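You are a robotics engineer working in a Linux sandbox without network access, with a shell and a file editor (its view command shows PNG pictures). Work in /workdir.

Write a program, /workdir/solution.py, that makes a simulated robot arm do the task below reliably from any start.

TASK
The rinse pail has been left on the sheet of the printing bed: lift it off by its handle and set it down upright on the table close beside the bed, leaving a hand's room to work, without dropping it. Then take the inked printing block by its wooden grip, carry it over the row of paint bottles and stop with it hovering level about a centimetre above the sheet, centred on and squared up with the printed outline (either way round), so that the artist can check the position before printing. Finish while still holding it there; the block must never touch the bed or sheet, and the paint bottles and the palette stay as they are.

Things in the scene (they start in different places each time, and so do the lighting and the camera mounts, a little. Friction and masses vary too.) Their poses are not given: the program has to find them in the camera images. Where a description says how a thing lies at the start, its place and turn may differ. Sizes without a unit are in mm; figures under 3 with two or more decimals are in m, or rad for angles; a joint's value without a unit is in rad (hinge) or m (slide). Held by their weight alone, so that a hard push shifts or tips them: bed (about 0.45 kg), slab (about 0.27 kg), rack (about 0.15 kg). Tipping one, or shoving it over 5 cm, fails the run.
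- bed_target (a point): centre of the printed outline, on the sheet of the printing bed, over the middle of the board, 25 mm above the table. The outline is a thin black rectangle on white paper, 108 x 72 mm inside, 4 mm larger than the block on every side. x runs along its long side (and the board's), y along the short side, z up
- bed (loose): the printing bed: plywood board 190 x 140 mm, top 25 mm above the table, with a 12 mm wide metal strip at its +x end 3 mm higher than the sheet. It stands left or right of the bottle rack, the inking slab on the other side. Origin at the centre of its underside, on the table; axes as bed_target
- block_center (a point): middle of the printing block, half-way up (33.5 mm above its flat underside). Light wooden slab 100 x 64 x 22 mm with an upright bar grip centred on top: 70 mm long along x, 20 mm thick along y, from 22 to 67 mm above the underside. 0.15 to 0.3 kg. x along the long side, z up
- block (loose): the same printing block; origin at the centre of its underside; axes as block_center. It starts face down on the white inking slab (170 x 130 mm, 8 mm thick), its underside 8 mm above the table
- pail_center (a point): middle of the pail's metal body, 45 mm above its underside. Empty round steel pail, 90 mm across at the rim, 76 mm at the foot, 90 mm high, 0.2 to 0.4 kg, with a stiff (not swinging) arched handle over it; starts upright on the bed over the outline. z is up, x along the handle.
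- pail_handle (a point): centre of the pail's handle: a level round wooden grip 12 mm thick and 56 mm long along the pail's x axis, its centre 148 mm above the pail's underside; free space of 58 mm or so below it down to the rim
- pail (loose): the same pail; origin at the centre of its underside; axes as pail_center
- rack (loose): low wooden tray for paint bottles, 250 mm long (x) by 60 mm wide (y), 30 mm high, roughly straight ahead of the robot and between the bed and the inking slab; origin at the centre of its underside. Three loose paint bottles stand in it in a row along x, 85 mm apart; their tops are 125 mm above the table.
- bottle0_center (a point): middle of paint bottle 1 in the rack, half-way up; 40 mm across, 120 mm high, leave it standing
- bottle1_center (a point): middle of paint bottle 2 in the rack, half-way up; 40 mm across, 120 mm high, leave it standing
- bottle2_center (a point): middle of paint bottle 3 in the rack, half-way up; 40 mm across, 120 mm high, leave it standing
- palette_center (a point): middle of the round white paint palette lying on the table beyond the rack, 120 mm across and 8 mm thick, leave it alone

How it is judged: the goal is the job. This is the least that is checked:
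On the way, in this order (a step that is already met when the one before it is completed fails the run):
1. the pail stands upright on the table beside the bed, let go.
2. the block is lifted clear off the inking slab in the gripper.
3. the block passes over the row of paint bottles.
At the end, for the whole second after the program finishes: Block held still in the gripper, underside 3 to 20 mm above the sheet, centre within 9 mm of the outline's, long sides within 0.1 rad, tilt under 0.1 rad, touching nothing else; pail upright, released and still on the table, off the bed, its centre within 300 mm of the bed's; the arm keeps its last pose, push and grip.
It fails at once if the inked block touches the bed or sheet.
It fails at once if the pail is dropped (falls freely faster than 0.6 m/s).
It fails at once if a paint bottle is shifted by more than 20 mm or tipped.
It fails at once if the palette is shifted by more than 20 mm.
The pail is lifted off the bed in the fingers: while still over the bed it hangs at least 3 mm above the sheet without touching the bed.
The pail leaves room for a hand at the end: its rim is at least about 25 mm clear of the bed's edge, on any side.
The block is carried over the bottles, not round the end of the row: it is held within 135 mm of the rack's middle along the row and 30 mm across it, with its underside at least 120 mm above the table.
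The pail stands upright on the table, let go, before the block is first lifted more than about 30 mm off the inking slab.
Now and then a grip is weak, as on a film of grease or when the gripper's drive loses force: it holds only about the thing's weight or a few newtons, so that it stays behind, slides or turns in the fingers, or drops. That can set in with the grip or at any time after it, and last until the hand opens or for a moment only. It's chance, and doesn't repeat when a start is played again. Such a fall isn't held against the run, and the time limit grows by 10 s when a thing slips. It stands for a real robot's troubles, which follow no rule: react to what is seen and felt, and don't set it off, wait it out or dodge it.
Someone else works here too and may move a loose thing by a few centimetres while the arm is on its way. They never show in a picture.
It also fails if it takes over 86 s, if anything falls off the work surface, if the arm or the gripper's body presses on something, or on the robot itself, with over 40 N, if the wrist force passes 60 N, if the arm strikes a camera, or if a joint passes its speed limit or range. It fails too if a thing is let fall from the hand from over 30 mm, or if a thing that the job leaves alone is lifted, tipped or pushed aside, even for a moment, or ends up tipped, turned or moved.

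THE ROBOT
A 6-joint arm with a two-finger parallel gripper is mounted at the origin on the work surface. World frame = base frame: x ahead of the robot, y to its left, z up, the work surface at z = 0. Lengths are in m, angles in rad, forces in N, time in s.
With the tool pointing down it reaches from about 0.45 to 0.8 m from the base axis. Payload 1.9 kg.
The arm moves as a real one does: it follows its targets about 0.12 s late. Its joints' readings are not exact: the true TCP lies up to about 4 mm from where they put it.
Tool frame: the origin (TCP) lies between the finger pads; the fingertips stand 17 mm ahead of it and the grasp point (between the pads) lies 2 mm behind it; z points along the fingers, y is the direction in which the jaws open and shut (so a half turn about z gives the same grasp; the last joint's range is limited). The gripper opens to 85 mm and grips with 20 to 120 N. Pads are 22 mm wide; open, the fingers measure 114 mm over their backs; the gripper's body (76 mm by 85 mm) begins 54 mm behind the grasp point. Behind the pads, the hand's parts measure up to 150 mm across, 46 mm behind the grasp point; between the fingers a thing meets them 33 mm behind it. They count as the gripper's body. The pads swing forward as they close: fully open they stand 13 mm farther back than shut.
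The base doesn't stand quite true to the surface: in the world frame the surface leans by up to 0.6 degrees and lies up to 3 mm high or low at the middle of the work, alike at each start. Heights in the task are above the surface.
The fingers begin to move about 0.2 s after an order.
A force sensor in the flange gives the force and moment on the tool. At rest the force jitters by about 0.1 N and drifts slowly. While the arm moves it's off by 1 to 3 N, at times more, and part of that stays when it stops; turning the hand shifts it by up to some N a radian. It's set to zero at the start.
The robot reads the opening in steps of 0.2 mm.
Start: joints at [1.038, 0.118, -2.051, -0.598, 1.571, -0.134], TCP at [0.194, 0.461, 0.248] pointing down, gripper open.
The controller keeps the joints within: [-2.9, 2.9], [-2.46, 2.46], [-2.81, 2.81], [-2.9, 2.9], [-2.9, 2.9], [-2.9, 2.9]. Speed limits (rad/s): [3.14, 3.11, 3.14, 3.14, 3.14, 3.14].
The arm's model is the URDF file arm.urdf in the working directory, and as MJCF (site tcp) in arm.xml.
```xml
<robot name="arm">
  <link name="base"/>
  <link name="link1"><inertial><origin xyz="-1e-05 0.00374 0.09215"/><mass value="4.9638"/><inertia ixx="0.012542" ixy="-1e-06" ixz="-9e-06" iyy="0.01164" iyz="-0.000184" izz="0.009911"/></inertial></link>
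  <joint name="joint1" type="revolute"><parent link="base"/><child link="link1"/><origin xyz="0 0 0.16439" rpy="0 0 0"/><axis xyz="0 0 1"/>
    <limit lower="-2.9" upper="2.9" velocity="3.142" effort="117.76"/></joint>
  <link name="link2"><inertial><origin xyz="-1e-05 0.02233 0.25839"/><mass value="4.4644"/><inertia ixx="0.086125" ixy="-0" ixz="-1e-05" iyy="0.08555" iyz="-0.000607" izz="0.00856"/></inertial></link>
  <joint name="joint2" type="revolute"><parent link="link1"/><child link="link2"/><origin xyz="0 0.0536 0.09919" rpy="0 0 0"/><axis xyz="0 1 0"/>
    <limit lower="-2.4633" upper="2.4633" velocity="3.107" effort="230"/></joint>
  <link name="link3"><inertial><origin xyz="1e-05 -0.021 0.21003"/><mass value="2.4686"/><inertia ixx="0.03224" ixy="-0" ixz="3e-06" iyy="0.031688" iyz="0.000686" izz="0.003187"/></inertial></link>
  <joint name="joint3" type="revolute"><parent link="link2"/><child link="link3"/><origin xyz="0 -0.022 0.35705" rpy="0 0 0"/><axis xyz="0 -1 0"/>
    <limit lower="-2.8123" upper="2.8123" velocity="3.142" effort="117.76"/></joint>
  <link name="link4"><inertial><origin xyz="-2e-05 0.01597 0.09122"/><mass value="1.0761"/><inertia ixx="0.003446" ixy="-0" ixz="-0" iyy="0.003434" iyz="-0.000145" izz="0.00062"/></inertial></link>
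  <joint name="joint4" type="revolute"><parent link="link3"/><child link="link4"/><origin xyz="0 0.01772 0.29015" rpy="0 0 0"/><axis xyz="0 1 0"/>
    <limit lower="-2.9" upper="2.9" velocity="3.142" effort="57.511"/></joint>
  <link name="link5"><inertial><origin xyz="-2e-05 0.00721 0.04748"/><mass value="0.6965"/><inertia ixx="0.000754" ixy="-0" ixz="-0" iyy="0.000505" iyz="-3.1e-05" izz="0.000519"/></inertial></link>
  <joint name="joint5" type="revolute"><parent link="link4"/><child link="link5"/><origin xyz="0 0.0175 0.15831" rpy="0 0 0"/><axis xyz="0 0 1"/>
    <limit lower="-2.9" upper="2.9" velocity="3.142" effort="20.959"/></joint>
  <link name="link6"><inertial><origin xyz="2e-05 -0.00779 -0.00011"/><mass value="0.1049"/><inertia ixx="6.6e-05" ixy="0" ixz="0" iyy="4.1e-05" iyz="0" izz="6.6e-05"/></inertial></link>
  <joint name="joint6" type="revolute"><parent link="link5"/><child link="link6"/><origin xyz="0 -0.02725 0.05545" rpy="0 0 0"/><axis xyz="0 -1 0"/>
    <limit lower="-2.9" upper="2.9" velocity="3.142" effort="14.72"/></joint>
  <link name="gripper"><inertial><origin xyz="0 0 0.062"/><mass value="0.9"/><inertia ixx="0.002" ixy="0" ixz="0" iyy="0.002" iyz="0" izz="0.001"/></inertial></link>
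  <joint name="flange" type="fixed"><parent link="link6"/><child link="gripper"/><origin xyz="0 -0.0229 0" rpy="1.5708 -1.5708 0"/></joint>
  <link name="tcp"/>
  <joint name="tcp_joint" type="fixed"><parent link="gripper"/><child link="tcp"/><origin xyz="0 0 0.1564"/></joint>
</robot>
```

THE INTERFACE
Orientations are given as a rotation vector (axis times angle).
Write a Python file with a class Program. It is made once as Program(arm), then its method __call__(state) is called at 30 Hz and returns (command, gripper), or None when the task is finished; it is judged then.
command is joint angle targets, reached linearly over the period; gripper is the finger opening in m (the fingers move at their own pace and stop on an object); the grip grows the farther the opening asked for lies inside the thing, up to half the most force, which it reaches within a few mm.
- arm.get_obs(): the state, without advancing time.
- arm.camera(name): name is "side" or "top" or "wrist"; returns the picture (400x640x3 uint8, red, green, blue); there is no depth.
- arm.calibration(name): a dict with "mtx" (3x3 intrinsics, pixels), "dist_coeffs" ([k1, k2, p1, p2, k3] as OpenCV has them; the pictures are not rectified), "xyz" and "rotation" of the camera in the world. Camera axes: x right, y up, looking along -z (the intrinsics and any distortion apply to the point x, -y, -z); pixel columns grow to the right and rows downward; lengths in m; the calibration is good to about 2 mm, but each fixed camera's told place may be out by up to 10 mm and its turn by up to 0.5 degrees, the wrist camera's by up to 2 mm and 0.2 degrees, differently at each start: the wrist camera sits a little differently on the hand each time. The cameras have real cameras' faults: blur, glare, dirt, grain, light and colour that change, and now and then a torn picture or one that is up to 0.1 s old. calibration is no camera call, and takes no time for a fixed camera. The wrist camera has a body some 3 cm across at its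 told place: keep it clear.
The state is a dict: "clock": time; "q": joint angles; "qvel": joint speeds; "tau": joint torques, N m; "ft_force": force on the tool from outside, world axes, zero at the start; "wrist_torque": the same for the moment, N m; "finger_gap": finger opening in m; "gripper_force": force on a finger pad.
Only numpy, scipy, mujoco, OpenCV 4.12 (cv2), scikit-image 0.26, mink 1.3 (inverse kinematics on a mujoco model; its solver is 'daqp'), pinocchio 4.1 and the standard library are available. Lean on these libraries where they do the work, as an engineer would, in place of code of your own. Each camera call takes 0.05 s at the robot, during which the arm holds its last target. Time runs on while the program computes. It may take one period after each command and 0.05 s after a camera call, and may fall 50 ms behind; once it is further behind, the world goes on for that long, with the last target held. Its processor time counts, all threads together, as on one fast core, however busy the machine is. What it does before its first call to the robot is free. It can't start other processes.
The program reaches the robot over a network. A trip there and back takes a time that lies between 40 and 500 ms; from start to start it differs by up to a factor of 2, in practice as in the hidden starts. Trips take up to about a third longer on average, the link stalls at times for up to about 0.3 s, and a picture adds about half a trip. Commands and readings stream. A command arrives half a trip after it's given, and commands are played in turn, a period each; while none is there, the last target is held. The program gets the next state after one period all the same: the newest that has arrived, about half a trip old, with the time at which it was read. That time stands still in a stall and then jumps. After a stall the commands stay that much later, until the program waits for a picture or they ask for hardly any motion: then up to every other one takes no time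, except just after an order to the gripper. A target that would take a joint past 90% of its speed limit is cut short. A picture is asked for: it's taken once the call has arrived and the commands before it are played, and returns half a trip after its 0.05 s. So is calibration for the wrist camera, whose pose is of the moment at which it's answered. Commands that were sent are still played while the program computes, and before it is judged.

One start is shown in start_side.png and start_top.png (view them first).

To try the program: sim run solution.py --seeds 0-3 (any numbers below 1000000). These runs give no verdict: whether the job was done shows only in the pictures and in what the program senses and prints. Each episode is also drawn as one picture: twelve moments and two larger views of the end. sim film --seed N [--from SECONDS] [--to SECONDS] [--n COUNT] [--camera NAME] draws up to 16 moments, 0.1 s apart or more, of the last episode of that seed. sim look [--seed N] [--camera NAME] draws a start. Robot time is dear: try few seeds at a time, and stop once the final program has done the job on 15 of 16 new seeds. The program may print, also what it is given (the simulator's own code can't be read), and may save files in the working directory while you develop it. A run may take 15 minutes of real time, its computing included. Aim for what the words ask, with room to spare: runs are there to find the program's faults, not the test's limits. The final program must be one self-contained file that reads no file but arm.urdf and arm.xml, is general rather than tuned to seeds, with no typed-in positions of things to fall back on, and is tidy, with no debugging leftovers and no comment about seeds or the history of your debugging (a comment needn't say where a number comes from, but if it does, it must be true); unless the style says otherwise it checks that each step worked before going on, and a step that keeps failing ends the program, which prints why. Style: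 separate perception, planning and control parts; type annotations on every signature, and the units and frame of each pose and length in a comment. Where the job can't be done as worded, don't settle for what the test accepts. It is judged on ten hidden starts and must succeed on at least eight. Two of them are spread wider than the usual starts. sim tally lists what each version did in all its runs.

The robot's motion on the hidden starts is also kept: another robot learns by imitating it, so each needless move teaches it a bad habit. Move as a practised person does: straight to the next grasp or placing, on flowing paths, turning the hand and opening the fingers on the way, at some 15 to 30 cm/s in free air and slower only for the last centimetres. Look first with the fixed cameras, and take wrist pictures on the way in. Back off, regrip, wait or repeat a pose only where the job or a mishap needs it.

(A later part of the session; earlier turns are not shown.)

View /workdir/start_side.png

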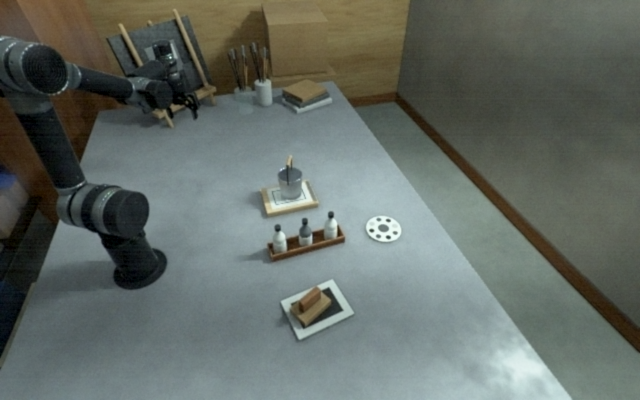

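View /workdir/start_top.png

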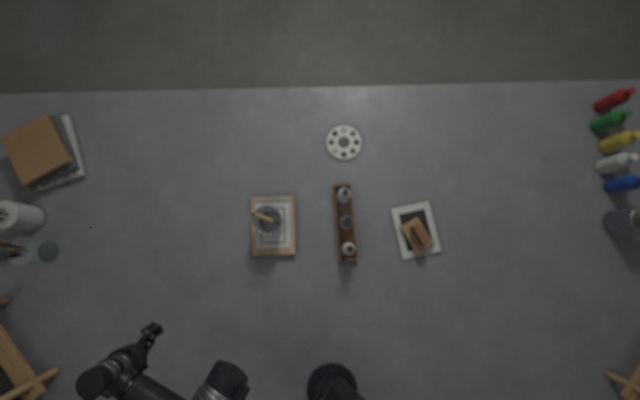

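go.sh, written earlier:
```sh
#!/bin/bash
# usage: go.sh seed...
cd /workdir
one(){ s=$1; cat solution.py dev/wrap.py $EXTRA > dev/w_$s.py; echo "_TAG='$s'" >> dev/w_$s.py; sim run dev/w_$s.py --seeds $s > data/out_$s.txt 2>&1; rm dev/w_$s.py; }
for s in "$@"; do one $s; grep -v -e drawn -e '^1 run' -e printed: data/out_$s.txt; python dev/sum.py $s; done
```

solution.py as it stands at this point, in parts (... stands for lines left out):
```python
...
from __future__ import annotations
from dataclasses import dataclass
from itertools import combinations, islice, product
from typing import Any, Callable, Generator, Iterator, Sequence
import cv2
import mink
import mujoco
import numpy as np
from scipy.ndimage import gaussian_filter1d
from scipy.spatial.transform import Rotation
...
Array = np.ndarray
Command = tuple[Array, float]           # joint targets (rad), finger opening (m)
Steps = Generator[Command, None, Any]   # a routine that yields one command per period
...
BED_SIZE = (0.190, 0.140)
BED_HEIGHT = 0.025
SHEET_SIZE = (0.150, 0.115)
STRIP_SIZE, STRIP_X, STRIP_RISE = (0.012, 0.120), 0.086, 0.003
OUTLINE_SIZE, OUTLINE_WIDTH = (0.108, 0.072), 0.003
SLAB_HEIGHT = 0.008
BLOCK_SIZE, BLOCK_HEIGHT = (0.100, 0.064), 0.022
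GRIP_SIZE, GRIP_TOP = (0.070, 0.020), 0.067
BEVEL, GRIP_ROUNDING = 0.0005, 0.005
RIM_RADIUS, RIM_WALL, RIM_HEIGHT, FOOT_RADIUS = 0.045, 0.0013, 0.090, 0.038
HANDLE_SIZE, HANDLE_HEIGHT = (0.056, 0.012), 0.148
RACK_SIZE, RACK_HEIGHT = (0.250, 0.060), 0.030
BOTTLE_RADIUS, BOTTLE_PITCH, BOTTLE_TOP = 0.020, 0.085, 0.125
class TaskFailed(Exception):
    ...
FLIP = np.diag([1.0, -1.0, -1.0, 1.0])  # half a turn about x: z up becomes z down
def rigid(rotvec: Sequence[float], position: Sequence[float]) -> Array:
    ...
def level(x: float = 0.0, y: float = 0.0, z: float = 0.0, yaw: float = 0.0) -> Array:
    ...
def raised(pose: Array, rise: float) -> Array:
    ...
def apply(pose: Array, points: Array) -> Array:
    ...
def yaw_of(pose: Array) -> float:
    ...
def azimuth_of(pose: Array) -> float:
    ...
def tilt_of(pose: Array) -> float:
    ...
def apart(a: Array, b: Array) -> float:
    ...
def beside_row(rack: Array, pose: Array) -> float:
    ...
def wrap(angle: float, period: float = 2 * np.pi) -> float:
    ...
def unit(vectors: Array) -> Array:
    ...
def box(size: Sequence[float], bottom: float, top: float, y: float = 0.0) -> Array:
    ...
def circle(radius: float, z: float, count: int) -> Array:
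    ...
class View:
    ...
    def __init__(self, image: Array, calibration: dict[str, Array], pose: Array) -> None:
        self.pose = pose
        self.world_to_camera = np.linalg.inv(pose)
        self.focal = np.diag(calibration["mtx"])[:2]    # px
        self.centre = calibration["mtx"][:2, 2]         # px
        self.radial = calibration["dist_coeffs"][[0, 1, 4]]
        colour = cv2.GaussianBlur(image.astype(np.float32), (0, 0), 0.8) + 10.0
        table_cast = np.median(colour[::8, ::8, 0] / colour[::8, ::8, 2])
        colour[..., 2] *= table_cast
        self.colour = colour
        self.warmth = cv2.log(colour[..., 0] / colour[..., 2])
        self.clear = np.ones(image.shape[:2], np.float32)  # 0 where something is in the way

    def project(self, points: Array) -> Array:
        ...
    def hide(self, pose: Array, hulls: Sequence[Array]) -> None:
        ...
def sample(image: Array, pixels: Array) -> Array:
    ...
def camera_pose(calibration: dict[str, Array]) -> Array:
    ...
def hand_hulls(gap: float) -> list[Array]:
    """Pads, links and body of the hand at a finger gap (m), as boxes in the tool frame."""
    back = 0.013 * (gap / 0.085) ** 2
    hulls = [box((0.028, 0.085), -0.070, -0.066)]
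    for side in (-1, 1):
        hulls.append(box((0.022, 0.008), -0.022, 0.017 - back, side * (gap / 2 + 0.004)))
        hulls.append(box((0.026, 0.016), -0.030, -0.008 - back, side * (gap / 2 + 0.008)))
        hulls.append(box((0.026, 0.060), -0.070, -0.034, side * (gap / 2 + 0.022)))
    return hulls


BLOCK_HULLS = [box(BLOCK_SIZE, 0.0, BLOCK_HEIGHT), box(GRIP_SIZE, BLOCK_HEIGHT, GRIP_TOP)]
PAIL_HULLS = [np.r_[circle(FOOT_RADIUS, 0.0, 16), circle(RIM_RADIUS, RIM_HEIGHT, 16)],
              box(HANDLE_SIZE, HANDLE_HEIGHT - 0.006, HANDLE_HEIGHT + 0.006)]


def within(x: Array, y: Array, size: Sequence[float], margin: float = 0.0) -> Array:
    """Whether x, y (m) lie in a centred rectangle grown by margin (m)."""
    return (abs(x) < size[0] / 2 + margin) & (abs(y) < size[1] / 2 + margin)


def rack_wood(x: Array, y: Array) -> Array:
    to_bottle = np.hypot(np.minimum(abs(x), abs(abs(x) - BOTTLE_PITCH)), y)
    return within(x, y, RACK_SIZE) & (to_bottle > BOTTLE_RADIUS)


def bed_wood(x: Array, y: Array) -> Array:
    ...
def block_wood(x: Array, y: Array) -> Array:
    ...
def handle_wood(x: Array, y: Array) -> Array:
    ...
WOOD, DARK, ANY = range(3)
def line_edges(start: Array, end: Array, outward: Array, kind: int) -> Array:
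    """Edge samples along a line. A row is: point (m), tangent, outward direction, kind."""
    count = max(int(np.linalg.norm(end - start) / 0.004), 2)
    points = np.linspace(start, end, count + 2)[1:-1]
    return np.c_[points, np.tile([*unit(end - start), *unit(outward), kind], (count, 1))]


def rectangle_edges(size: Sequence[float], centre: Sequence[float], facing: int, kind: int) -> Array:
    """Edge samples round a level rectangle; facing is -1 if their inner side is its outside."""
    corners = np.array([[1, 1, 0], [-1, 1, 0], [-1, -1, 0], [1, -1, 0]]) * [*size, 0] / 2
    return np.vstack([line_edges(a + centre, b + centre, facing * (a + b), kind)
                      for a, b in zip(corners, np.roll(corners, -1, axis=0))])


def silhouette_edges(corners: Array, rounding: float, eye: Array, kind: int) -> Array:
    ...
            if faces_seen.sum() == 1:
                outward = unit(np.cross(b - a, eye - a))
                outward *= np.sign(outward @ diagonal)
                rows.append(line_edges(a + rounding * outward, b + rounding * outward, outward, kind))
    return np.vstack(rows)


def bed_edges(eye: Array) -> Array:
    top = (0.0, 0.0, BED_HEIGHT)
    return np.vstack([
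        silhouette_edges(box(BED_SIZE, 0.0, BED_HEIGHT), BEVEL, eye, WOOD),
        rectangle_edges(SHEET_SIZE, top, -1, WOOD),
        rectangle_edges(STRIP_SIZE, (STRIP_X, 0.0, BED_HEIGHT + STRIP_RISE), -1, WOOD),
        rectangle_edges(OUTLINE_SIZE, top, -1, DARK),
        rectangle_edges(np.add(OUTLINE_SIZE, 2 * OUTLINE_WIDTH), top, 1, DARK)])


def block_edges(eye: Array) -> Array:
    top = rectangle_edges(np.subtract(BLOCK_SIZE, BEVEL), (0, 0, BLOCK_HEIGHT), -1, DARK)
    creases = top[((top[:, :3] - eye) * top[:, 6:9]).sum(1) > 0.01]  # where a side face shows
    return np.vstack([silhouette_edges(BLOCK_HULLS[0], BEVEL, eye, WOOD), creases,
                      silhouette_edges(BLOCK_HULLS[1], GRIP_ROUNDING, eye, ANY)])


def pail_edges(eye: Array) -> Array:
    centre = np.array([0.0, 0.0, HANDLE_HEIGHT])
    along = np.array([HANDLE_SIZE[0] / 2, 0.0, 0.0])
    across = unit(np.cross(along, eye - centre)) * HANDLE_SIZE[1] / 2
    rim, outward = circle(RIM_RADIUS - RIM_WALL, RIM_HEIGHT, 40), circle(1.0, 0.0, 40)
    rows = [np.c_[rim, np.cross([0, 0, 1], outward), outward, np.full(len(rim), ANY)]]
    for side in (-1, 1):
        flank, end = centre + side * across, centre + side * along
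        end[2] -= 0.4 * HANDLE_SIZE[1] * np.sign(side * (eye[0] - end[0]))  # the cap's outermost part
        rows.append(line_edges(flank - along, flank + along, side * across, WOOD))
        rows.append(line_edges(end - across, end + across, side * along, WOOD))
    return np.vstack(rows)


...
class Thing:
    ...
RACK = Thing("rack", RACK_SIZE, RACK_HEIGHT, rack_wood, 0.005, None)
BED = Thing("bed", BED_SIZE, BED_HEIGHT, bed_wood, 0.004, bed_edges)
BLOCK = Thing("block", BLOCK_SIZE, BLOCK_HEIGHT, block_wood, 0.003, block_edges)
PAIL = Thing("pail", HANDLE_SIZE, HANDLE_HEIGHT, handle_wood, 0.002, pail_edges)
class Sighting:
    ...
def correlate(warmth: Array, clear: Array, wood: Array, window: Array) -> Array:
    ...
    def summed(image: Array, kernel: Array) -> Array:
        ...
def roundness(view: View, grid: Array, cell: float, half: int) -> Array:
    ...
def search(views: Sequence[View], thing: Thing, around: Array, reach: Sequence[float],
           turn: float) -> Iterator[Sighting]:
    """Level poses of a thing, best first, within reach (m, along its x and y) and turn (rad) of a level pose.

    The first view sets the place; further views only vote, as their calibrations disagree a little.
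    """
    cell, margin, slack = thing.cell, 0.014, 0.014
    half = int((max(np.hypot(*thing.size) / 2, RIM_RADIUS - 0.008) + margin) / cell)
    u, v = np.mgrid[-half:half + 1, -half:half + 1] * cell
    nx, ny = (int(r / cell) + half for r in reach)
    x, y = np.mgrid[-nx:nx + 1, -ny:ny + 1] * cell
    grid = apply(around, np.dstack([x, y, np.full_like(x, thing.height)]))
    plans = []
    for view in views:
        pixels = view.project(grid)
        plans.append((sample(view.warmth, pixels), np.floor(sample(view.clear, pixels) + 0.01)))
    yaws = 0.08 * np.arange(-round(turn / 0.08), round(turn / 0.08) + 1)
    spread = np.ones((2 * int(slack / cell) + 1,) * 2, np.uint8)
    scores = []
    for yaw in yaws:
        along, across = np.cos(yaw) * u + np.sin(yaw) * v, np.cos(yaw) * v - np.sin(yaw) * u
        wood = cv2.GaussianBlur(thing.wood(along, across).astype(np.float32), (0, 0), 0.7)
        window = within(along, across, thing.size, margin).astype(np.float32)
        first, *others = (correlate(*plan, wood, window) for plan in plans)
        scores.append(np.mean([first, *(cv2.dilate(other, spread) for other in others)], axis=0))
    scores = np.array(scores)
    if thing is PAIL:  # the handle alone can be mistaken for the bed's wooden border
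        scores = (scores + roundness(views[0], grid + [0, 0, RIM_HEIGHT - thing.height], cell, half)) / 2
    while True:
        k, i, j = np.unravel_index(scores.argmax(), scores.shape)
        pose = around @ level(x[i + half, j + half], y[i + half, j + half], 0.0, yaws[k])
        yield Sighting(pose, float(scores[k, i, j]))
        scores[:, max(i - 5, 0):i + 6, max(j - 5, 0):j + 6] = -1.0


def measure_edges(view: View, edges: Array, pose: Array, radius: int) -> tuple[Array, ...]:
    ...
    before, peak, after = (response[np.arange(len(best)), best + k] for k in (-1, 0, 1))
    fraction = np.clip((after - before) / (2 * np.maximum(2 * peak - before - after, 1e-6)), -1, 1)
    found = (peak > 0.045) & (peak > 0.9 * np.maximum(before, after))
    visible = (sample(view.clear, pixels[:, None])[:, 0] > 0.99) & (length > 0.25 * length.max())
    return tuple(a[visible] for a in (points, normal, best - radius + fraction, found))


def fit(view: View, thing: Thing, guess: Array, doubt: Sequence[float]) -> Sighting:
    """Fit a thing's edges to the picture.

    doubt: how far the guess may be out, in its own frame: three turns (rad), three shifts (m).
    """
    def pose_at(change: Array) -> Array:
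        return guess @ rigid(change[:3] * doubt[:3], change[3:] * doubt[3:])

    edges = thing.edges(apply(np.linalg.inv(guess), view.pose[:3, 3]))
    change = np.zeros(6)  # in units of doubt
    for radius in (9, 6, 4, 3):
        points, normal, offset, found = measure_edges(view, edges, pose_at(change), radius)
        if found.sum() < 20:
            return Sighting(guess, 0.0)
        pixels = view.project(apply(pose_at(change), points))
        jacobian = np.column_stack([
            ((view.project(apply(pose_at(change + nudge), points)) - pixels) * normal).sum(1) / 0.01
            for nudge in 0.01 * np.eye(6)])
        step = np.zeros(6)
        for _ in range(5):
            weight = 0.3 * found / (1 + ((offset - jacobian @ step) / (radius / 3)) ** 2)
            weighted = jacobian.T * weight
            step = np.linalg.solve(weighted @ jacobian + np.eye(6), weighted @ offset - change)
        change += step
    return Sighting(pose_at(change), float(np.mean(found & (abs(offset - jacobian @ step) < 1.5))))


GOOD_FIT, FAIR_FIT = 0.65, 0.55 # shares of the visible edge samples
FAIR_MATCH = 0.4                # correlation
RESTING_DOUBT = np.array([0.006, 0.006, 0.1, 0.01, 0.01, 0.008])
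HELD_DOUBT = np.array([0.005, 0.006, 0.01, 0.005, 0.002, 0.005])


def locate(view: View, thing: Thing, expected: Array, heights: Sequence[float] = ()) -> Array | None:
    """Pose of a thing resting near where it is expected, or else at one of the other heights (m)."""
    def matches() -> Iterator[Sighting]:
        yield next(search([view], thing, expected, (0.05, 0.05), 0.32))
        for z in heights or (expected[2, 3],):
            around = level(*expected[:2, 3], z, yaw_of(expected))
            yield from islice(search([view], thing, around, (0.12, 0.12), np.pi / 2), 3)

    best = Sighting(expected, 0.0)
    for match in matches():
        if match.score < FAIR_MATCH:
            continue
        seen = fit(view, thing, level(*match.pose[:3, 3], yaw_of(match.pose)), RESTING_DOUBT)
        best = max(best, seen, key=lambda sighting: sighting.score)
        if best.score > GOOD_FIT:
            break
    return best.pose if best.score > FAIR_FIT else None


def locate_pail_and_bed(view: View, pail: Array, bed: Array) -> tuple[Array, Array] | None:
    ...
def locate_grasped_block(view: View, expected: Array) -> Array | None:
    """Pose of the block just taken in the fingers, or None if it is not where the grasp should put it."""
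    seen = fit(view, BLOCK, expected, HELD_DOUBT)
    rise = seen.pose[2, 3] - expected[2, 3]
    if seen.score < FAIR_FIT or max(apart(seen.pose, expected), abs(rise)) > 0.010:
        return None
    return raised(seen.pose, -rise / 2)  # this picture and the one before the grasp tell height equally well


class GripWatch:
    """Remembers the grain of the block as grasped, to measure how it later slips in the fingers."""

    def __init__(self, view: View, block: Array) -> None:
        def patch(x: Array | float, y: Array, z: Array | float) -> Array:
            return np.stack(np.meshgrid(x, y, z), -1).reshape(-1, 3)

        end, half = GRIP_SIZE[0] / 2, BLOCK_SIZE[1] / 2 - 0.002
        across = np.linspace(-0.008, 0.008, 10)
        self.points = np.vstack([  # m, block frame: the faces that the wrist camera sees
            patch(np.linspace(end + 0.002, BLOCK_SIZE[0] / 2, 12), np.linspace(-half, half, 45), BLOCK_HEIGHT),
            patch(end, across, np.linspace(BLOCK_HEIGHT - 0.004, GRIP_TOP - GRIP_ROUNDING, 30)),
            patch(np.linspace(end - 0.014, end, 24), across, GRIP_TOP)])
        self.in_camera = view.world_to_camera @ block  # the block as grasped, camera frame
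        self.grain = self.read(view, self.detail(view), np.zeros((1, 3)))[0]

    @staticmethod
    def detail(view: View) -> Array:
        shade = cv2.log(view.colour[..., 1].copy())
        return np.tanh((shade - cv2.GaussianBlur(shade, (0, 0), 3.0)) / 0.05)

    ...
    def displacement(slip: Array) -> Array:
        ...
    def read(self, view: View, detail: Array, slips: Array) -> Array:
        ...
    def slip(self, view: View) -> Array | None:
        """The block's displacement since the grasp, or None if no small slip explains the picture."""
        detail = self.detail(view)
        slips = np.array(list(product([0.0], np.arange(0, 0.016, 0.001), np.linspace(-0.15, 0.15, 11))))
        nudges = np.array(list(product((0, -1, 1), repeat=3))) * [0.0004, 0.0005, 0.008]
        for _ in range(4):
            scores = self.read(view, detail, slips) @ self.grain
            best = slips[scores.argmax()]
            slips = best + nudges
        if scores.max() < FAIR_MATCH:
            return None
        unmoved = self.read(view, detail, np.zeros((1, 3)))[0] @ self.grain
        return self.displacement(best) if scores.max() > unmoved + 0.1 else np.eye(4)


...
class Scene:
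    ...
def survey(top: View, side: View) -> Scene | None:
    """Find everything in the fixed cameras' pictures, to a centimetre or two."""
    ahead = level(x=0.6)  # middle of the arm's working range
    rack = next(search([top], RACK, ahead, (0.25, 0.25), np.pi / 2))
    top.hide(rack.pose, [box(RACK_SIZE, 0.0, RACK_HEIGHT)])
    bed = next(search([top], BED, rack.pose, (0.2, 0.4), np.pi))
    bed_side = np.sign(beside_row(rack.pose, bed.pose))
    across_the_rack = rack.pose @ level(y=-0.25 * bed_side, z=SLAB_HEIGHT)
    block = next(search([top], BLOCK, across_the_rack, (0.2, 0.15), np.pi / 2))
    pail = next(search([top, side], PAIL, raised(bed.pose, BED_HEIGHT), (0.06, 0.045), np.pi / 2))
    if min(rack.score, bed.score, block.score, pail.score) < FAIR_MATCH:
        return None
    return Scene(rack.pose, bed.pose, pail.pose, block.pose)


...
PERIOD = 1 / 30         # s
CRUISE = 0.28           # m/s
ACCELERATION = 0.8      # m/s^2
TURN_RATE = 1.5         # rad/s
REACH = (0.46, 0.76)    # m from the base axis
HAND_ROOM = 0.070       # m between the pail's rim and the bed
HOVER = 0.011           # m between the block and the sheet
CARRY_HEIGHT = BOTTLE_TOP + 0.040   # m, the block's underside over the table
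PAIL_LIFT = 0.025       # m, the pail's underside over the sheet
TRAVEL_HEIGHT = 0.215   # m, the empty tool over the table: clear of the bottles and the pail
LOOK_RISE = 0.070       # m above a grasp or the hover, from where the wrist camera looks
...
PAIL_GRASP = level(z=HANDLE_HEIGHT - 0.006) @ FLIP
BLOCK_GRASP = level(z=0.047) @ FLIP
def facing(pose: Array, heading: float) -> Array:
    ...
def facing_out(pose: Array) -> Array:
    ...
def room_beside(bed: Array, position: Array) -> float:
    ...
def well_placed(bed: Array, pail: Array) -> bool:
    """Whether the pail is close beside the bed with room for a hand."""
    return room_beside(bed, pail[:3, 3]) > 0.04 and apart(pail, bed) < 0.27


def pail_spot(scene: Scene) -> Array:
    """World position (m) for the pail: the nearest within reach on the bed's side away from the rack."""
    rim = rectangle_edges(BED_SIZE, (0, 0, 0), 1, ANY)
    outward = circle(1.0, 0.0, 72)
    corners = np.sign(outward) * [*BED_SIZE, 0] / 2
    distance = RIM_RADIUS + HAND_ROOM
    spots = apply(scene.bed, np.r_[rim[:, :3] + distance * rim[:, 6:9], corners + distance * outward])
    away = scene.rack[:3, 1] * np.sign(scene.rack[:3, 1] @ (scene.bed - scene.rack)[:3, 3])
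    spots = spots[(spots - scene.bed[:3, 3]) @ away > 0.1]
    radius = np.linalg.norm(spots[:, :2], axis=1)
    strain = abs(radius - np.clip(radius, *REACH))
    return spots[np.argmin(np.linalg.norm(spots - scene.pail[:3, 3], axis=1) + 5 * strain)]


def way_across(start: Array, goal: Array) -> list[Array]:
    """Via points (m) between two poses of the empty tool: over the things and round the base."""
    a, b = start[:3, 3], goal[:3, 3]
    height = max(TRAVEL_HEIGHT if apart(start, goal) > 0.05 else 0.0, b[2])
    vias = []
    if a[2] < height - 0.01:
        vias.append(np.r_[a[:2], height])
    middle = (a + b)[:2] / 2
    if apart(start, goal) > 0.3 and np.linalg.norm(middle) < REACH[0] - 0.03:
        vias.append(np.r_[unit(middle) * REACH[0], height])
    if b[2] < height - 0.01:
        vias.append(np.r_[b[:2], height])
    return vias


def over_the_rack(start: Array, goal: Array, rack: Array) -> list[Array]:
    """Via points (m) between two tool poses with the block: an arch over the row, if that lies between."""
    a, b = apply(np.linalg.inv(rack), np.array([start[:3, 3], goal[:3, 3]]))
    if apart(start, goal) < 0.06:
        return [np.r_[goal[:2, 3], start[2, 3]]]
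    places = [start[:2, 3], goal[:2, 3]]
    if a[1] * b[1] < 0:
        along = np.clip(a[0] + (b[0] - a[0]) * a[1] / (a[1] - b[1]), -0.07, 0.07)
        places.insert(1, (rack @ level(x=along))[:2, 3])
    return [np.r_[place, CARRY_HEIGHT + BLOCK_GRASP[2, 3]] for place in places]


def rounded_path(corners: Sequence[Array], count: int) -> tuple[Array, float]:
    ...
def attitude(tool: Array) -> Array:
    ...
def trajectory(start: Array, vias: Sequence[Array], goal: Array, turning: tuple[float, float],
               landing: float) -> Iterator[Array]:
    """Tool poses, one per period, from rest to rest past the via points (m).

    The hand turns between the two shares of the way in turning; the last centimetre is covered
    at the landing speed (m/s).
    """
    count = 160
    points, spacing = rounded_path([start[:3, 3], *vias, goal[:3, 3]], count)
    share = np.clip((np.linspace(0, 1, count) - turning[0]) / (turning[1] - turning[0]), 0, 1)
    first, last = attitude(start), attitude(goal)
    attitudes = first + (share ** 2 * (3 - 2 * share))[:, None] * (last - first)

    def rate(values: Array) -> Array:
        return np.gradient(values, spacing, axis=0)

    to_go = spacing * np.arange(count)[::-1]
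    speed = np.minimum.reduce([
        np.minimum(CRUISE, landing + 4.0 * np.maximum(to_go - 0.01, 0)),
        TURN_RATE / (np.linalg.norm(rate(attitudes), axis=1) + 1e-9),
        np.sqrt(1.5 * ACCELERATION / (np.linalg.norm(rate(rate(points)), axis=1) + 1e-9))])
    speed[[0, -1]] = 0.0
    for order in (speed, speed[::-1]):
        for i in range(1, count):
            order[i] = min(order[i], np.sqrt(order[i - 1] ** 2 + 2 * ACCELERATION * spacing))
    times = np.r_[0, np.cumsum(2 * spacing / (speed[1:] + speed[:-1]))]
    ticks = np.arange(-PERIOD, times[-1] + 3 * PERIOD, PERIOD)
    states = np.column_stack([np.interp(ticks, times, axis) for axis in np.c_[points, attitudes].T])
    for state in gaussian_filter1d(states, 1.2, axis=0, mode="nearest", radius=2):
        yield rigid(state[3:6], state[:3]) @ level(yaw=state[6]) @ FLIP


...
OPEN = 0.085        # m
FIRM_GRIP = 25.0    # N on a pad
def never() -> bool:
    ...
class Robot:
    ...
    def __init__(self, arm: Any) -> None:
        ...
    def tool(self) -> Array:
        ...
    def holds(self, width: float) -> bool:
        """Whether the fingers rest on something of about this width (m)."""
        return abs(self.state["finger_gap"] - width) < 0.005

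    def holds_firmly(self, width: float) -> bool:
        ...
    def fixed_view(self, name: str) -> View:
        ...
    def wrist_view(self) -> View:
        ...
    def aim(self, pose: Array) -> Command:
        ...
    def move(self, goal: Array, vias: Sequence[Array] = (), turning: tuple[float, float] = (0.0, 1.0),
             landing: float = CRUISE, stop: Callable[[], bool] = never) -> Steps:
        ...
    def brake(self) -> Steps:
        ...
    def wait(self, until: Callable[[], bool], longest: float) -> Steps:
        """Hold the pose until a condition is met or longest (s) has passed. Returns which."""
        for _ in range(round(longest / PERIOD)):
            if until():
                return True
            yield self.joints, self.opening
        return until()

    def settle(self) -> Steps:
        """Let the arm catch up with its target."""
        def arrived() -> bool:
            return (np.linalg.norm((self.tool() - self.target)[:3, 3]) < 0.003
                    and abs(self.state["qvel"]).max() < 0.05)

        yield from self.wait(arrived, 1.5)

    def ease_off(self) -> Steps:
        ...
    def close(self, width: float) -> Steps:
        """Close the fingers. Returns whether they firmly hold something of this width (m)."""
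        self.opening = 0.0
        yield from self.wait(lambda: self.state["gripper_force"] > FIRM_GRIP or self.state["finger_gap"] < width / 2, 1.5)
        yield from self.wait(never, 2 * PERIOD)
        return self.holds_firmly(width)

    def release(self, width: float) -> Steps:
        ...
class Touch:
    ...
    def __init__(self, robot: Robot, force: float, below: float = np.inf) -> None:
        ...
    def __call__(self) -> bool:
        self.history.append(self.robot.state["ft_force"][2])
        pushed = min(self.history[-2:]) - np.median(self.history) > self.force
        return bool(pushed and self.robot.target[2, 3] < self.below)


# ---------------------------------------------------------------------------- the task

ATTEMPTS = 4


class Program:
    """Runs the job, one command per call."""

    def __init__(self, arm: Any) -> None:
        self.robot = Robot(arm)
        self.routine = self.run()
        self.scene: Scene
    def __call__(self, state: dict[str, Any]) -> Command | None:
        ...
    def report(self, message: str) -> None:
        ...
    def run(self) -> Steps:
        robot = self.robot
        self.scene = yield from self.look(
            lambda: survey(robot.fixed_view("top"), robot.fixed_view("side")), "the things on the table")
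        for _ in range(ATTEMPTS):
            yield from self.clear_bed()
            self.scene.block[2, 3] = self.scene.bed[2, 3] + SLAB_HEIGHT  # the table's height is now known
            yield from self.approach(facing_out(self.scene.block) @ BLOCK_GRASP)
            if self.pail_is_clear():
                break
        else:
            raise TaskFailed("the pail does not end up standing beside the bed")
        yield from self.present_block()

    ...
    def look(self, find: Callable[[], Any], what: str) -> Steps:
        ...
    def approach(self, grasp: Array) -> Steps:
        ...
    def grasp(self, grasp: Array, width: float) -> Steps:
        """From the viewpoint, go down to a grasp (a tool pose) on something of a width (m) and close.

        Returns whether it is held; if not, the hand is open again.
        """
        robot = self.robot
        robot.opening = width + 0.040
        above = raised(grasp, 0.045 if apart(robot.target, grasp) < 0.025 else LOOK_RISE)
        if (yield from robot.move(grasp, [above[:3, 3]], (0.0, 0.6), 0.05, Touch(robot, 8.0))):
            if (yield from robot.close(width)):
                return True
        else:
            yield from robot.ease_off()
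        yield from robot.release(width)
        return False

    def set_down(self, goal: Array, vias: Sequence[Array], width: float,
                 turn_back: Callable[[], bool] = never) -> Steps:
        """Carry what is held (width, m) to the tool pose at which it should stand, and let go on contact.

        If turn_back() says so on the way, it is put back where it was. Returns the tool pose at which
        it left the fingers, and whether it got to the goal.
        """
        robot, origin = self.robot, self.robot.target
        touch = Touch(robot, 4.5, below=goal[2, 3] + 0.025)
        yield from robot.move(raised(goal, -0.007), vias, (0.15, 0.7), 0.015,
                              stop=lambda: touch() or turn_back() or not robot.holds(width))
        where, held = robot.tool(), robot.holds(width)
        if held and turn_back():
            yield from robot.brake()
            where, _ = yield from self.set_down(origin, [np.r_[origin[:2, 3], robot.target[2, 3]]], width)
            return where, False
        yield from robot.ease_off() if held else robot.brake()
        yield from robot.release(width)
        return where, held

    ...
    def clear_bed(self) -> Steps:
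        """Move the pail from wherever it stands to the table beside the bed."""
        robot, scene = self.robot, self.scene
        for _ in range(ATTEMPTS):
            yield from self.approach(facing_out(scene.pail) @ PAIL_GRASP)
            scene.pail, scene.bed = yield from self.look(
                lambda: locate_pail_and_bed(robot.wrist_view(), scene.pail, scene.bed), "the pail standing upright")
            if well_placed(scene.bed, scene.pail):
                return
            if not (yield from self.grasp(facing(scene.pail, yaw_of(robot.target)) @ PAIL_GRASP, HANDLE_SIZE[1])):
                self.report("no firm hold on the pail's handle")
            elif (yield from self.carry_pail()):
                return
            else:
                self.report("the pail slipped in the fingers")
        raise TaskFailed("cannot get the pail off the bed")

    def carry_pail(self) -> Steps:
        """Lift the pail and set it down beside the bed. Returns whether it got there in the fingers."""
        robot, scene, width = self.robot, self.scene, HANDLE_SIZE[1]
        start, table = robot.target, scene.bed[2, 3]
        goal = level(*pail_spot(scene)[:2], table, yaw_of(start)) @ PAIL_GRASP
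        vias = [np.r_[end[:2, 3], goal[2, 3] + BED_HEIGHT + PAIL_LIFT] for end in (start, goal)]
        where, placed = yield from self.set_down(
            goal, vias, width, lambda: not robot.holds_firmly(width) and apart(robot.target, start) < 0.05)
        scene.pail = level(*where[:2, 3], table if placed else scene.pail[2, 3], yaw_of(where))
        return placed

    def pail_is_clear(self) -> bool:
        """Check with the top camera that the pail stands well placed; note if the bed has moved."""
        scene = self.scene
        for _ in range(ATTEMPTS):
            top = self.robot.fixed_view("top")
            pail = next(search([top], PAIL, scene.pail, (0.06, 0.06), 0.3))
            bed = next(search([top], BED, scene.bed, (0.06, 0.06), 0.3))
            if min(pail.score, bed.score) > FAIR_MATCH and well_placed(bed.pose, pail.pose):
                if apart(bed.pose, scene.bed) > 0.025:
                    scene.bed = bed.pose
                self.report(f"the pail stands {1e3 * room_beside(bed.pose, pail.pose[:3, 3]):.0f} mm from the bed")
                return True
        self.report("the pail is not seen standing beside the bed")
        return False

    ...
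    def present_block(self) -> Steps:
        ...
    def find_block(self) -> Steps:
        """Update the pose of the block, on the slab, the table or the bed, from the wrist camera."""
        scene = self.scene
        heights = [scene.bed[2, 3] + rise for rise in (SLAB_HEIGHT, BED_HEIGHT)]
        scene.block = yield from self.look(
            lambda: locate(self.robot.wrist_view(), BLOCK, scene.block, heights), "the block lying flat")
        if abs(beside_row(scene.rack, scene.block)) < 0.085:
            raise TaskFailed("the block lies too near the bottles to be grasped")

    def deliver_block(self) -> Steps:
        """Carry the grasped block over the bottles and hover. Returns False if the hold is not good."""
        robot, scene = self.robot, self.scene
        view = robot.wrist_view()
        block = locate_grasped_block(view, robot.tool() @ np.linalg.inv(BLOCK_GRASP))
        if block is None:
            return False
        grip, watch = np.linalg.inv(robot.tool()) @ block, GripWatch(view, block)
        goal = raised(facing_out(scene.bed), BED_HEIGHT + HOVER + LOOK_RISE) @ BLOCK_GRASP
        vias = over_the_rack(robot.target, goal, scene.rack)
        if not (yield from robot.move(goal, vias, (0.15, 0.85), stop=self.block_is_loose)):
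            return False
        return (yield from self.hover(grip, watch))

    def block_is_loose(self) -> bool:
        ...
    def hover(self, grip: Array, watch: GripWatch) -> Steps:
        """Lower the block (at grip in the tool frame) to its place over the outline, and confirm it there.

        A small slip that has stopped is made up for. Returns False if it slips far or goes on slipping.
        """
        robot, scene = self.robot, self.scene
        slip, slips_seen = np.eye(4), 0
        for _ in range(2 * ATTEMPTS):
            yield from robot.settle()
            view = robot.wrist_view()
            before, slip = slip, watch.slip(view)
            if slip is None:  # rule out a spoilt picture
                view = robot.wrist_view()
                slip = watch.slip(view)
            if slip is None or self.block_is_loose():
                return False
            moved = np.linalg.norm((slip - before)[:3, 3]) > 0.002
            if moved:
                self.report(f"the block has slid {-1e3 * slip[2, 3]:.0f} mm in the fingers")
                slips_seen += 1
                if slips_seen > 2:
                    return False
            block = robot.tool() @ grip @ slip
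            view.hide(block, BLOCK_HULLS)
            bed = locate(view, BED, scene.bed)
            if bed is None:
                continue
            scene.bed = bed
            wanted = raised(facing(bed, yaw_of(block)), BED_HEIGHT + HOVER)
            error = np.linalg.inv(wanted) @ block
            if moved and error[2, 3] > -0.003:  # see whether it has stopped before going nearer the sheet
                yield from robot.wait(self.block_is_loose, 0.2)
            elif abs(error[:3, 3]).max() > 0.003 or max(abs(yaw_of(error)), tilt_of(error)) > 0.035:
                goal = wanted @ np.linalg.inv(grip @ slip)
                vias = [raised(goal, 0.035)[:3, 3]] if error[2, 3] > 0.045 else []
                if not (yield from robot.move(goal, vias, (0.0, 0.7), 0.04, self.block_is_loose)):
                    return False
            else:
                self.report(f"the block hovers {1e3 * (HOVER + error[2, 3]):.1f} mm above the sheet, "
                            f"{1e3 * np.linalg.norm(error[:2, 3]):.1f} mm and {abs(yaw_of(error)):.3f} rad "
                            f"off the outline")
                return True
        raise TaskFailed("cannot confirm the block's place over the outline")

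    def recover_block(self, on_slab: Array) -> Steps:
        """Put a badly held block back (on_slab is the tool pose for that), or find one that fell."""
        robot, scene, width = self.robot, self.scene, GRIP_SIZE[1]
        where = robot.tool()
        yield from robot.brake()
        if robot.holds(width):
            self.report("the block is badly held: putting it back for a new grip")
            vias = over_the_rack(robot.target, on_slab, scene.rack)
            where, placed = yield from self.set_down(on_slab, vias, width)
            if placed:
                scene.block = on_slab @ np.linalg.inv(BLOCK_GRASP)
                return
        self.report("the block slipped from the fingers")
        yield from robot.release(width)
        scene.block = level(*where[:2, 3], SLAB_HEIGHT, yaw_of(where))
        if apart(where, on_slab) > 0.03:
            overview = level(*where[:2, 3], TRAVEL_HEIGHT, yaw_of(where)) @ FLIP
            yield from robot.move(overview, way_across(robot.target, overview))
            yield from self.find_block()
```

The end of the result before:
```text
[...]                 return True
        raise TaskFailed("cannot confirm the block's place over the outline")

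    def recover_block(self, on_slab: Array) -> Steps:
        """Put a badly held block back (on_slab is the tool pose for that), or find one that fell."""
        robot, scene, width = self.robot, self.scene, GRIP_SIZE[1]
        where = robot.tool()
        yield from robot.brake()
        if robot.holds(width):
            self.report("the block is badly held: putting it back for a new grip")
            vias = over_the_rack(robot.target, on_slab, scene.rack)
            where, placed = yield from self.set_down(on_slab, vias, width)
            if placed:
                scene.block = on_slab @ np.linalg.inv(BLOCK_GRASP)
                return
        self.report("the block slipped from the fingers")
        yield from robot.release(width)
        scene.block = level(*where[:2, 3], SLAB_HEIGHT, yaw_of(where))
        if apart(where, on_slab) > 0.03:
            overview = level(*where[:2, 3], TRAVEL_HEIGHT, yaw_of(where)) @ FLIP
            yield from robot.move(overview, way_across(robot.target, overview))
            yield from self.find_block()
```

```bash
cd /workdir; python - <<'E'
exec(open('dev/ed.py').read())
rep('    name: str\n','')
for n in ('rack','bed','block','pail'): rep(f'Thing("{n}", ','Thing(')
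rep("0.65, 0.55 # shares of the visible edge samples\nFAIR_MATCH = 0.4                # correlation\n","0.65, 0.55    # shares of the visible edge samples\nFAIR_MATCH = 0.4                   # correlation\n# How far a guess may be out in the thing's own frame: three turns (rad), three shifts (m).\n")
rep('''doubt: Sequence[float]) -> Sighting:
    """Fit a thing's edges to the picture.

    doubt: how far the guess may be out, in its own frame: three turns (rad), three shifts (m).
    """''','''doubt: Array) -> Sighting:
    """Fit a thing's edges to the picture by robust least squares, from a guessed pose and its doubt."""''')
rep("    for radius in (9, 6, 4, 3):\n","    for radius in (9, 6, 4, 3):  # px\n")
rep("def rack_wood(","# The *_wood functions tell where a thing's plan shows wood, at x, y (m) in its own frame.\n\ndef rack_wood(")
rep("def bed_edges(eye: Array) -> Array:\n",'def bed_edges(eye: Array) -> Array:\n    """The board, sheet, strip and outline as seen from eye (m, bed frame)."""\n')
rep("def block_edges(eye: Array) -> Array:\n",'def block_edges(eye: Array) -> Array:\n    """The block and its grip as seen from eye (m, block frame)."""\n')
rep("def pail_edges(eye: Array) -> Array:\n",'def pail_edges(eye: Array) -> Array:\n    """The rim and the handle as seen from eye (m, pail frame)."""\n')
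rep('''facing: int, kind: int) -> Array:
    """Edge samples round a level rectangle; facing is -1 if their inner side is its outside."""''','''sense: int, kind: int) -> Array:
    """Edge samples round a level rectangle (m, own frame); with sense -1 their inner side is its outside."""''')
rep("facing * (a + b)","sense * (a + b)")
rep('"""Edge samples along a line. A row is: point (m), tangent','"""Edge samples along a line. A row is: point (m, own frame), tangent')
rep("BLOCK_HULLS = [box","# Convex parts as corner points, m, in the thing's own frame.\nBLOCK_HULLS = [box")
rep('''    cell, margin, slack = thing.cell, 0.014, 0.014
    half = int((max(np.hypot(*thing.size) / 2, RIM_RADIUS - 0.008) + margin) / cell)
''','''    cell = thing.cell
    margin = 0.014  # m of surroundings that count as part of the plan
    slack = 0.014   # m by which two views may disagree
    half = int(max(np.hypot(*thing.size) / 2 + margin, RIM_RADIUS + 3 * cell) / cell)
''')
rep('''        table_cast = np.median(colour[::8, ::8, 0] / colour[::8, ::8, 2])
        colour[..., 2] *= table_cast
''','''        colour[..., 2] *= np.median(colour[::8, ::8, 0] / colour[::8, ::8, 2])  # makes the table neutral
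''')
rep("    back = 0.013 * (gap / 0.085) ** 2\n","    back = 0.013 * (gap / 0.085) ** 2  # m by which the pads stand back\n")
rep('''    """Pose of a thing resting near where it is expected, or else at one of the other heights (m)."""''','''    """Pose of a thing resting within 0.05 m of where it is expected, or else 0.12 m at any of the heights (m)."""''')
rep("    def detail(view: View) -> Array:\n",'    def detail(view: View) -> Array:\n        """The picture\'s fine texture, without its shading."""\n')
rep('''        slips = np.array(list(product([0.0]''','''        # Slips are as displacement() takes them: a coarse grid first, then nudges about the best.
        slips = np.array(list(product([0.0]''')
rep('"""The block\'s displacement since the grasp, or None if no small slip explains the picture."""','"""The block\'s pose in its frame as grasped, or None if no small slip explains the picture."""')
rep('''    ahead = level(x=0.6)  # middle of the arm's working range
''','''    ahead = level(x=0.6)  # middle of the arm's working range; the search ranges below are in m
''')
rep('''    rim = rectangle_edges(BED_SIZE, (0, 0, 0), 1, ANY)''','''    sides = rectangle_edges(BED_SIZE, (0, 0, 0), 1, ANY)''')
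rep("rim[:, :3] + distance * rim[:, 6:9]","sides[:, :3] + distance * sides[:, 6:9]")
rep("@ away > 0.1]","@ away > 0.1]  # m")
rep('''    return spots[np.argmin(np.linalg.norm(spots - scene.pail[:3, 3], axis=1) + 5 * strain)]''','''    way = sum(np.linalg.norm(spots - pose[:3, 3], axis=1) for pose in (scene.pail, scene.bed))
    return spots[np.argmin(way + 5 * strain)]''')
rep('"""Whether the pail is close beside the bed with room for a hand."""','"""Whether the pail\'s rim is 0.04 m clear of the bed and its centre within 0.27 m of the bed\'s."""')
rep('"""Via points (m) between two poses of the empty','"""World via points (m) between two poses of the empty')
rep('"""Via points (m) between two tool poses with the block: an arch over the row, if that lies between."""','"""World via points (m) between two tool poses with the block: an arch across the middle of the row."""')
rep("    if apart(start, goal) < 0.06:\n","    if apart(start, goal) < 0.06:  # m: as good as there\n")
rep("-0.07, 0.07)\n","-0.07, 0.07)  # m, rack frame\n")
rep("past the via points (m).","past the world via points (m).")
between('''        self.opening = 0.0
''','''        return self.holds_firmly''','''        def stopped() -> bool:
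            return self.state["gripper_force"] > FIRM_GRIP or self.state["finger_gap"] < width / 2

        self.opening = 0.0
        yield from self.wait(stopped, 1.5)
        yield from self.wait(never, 2 * PERIOD)
''')
rep('''        """Whether the fingers rest on something of about this width (m)."""''','''        """Whether the fingers rest on something within 0.005 m of this width (m)."""''')
rep('"""Let the arm catch up with its target."""','"""Let the arm come within 0.003 m of its target and to rest."""')
rep("Returns which.","Returns whether it is met.")
rep('''            yield from self.clear_bed()
''','''            seen_standing = yield from self.clear_bed()
''')
rep("if self.pail_is_clear():","if seen_standing or self.pail_is_clear():")
rep('''"""Move the pail from wherever it stands to the table beside the bed."""''','''"""Move the pail to the table beside the bed. Returns True if it was seen standing there already."""''')
rep('''            if well_placed(scene.bed, scene.pail):
                return
''','''            if well_placed(scene.bed, scene.pail):
                return True
''')
rep('''self.carry_pail()):
                return
''','''self.carry_pail()):
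                return False
''')
rep('''        robot.opening = width + 0.040
        above = raised(grasp, 0.045 if apart(robot.target, grasp) < 0.025 else LOOK_RISE)
''','''        robot.opening = width + 0.040  # m
        above = raised(grasp, 0.045 if apart(robot.target, grasp) < 0.025 else LOOK_RISE)  # m
''')
rep('''        yield from robot.move(raised(goal, -0.007), vias''','''        beyond = raised(goal, -0.007)  # m: the surface may lie a little lower than it was seen
        yield from robot.move(beyond, vias''')
rep("        yield from robot.ease_off() if held else robot.brake()","        yield from (robot.ease_off() if held else robot.brake())")
rep('''        where, placed = yield from self.set_down(
            goal, vias, width, lambda: not robot.holds_firmly(width) and apart(robot.target, start) < 0.05)
''','''
        def weak_from_the_start() -> bool:
            return not robot.holds_firmly(width) and apart(robot.target, start) < 0.05  # m

        where, placed = yield from self.set_down(goal, vias, width, weak_from_the_start)
''')
rep("if apart(bed.pose, scene.bed) > 0.025:","if apart(bed.pose, scene.bed) > 0.025:  # m: more than this camera's own error")
rep("scene.block)) < 0.085:","scene.block)) < 0.085:  # m that the hand needs")
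rep('''        vias = over_the_rack(robot.target, goal, scene.rack)
        if not (yield from robot.move(goal, vias, (0.15, 0.85), stop=self.block_is_loose)):
            return False
''','''        while not (yield from robot.move(goal, over_the_rack(robot.target, goal, scene.rack), (0.15, 0.85),
                                         stop=self.block_is_loose)):
            yield from robot.brake()
            if self.block_is_loose():
                return False
''')
rep('''        for _ in range(2 * ATTEMPTS):
            yield from robot.settle()
''','''        for _ in range(2 * ATTEMPTS):
            if self.block_is_loose():
                return False
            yield from robot.settle()
''')
rep('''0.04, self.block_is_loose)):
                    return False
''','''0.04, self.block_is_loose)):
                    yield from robot.brake()
''')
rep("[:3, 3]) > 0.002\n","[:3, 3]) > 0.002  # m\n")
rep("error = np.linalg.inv(wanted) @ block\n","error = np.linalg.inv(wanted) @ block  # the block in the wanted pose's frame\n")
rep("error[2, 3] > -0.003:","error[2, 3] > -PLACE_TOLERANCE:")
rep("  # see whether it has stopped before going nearer the sheet","  # see that it has stopped before going lower")
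rep("abs(error[:3, 3]).max() > 0.003 or max(abs(yaw_of(error)), tilt_of(error)) > 0.035:","abs(error[:3, 3]).max() > PLACE_TOLERANCE or max(abs(yaw_of(error)), tilt_of(error)) > TURN_TOLERANCE:")
rep("if error[2, 3] > 0.045 else []\n","if error[2, 3] > 0.045 else []  # m\n")
rep("ATTEMPTS = 4\n","ATTEMPTS = 4\nPLACE_TOLERANCE = 0.003  # m, of the hovering block along each axis\nTURN_TOLERANCE = 0.035   # rad\n")
rep('''        where = robot.tool()
        yield from robot.brake()
        if robot''','''        where = robot.tool()
        if robot''')
rep("if apart(where, on_slab) > 0.03:","if apart(where, on_slab) > 0.03:  # m: it may lie near the bottles, so look from above them first")
save()
E
sed -i "s/th.name/{id(BED):'bed',id(PAIL):'pail',id(BLOCK):'block'}[id(th)]/" dev/wrap.py
awk 'length>120{print FILENAME": "FNR}' solution.py
python - <<'E'
import ast
for n in ast.walk(ast.parse(open('/workdir/solution.py').read())):
    if isinstance(n,ast.FunctionDef):
        assert n.returns and all(a.annotation or a.arg=='self' for a in n.args.args),n.name
E
dev/go.sh 100 101 102 103 104 105
```

```text
seed 100: ran (18.26 s, 0.66 s of it while the program computed)
  peaks (forces smoothed over 0.04 s; joint_speed as a share of its limit): {'wrist_N': 10.82, 'joint_speed': 0.31}
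     10.3 s  the pail stands 72 mm from the bed
     16.9 s  the block hovers 11.2 mm above the sheet, 0.5 mm and 0.001 rad off the outline
    FITS 2:pail 0.82 (-5 14 z10.3) 2:bed 1.00 (3 15 z-7.9) 4:block 0.87 (-2 11 z2.7) 5:held 0.96 [1.0 -1.0 1.2 p-0.00] 6:bed 1.00 (4 16 z-6.9) 7:bed 0.98 (4 16 z-7.1)
seed 101: ran (24.82 s, 0.74 s of it while the program computed)
  peaks (forces smoothed over 0.04 s; joint_speed as a share of its limit): {'wrist_N': 11.79, 'joint_speed': 0.27}
      8.3 s  the pail slipped in the fingers
     16.8 s  the pail stands 71 mm from the bed
     23.4 s  the block hovers 9.9 mm above the sheet, 0.9 mm and 0.000 rad off the outline
    FITS 2:pail 0.75 (-4 2 z20.8) 2:bed 1.00 (-3 1 z-5.6) 3:pail 0.79 (-4 2 z20.9) 3:bed 1.00 (-3 1 z-5.4) 5:block 0.88 (-6 6 z1.8) 6:held 0.96 [1.3 -1.4 1.4 p0.00] 7:bed 0.99 (-2 -1 z-5.8) 8:bed 0.88 (-1 -0 z-4.8)
    weak force at [6.175, 6.2083, 6.5083] .. [7.9417, 10.9833, 11.0167] 48
seed 102: ran (18.3 s, 0.68 s of it while the program computed)
  peaks (forces smoothed over 0.04 s; joint_speed as a share of its limit): {'wrist_N': 10.35, 'joint_speed': 0.35}
     10.3 s  the pail stands 75 mm from the bed
     16.9 s  the block hovers 10.1 mm above the sheet, 1.3 mm and 0.004 rad off the outline
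    FITS 2:pail 0.83 (-11 -2 z9.0) 2:bed 0.91 (-10 -6 z-9.7) 4:block 0.95 (-12 -7 z1.7) 5:held 0.90 [1.3 -1.0 0.4 p0.00] 6:bed 0.96 (-10 -8 z-9.8) 7:bed 0.89 (-9 -8 z-8.9)
seed 103: ran (20.77 s, 0.61 s of it while the program computed)
  peaks (forces smoothed over 0.04 s; joint_speed as a share of its limit): {'wrist_N': 10.98, 'joint_speed': 0.27}
     12.4 s  the pail stands 71 mm from the bed
     19.4 s  the block hovers 10.4 mm above the sheet, 0.5 mm and 0.001 rad off the outline
    FITS 2:pail 0.82 (-3 -16 z25.8) 2:bed 1.00 (-0 -22 z-5.4) 4:block 0.88 (-4 -17 z0.6) 5:held 0.93 [1.4 -2.3 2.1 p-0.00] 6:bed 1.00 (-1 -22 z-5.4) 7:bed 0.94 (-0 -22 z-4.8)
seed 104: ran (19.5 s, 0.68 s of it while the program computed)
  peaks (forces smoothed over 0.04 s; joint_speed as a share of its limit): {'wrist_N': 12.4, 'joint_speed': 0.26}
     11.1 s  the pail stands 73 mm from the bed
     18.1 s  the block hovers 9.7 mm above the sheet, 0.9 mm and 0.001 rad off the outline
    FITS 2:pail 0.90 (10 -5 z12.2) 2:bed 0.94 (10 -3 z-6.7) 4:block 0.83 (9 -10 z3.6) 5:held 0.90 [0.1 -0.5 0.5 p-0.00] 6:bed 1.00 (8 -3 z-6.8) 7:bed 0.88 (9 -3 z-5.6)
seed 105: ran (18.61 s, 0.63 s of it while the program computed)
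  peaks (forces smoothed over 0.04 s; joint_speed as a share of its limit): {'wrist_N': 8.87, 'joint_speed': 0.25}
     10.7 s  the pail stands 69 mm from the bed
     17.2 s  the block hovers 12.1 mm above the sheet, 0.5 mm and 0.000 rad off the outline
    FITS 2:pail 0.88 (-13 -14 z10.4) 2:bed 1.00 (-8 -16 z-7.5) 4:block 0.71 (-9 -17 z3.5) 5:held 0.95 [0.7 -2.8 0.8 p0.00] 6:bed 0.99 (-8 -15 z-6.6) 7:bed 0.96 (-8 -16 z-7.8)
    weak force at [4.75, 4.7833, 12.825] .. [16.9583, 16.9917, 17.025] 123
```

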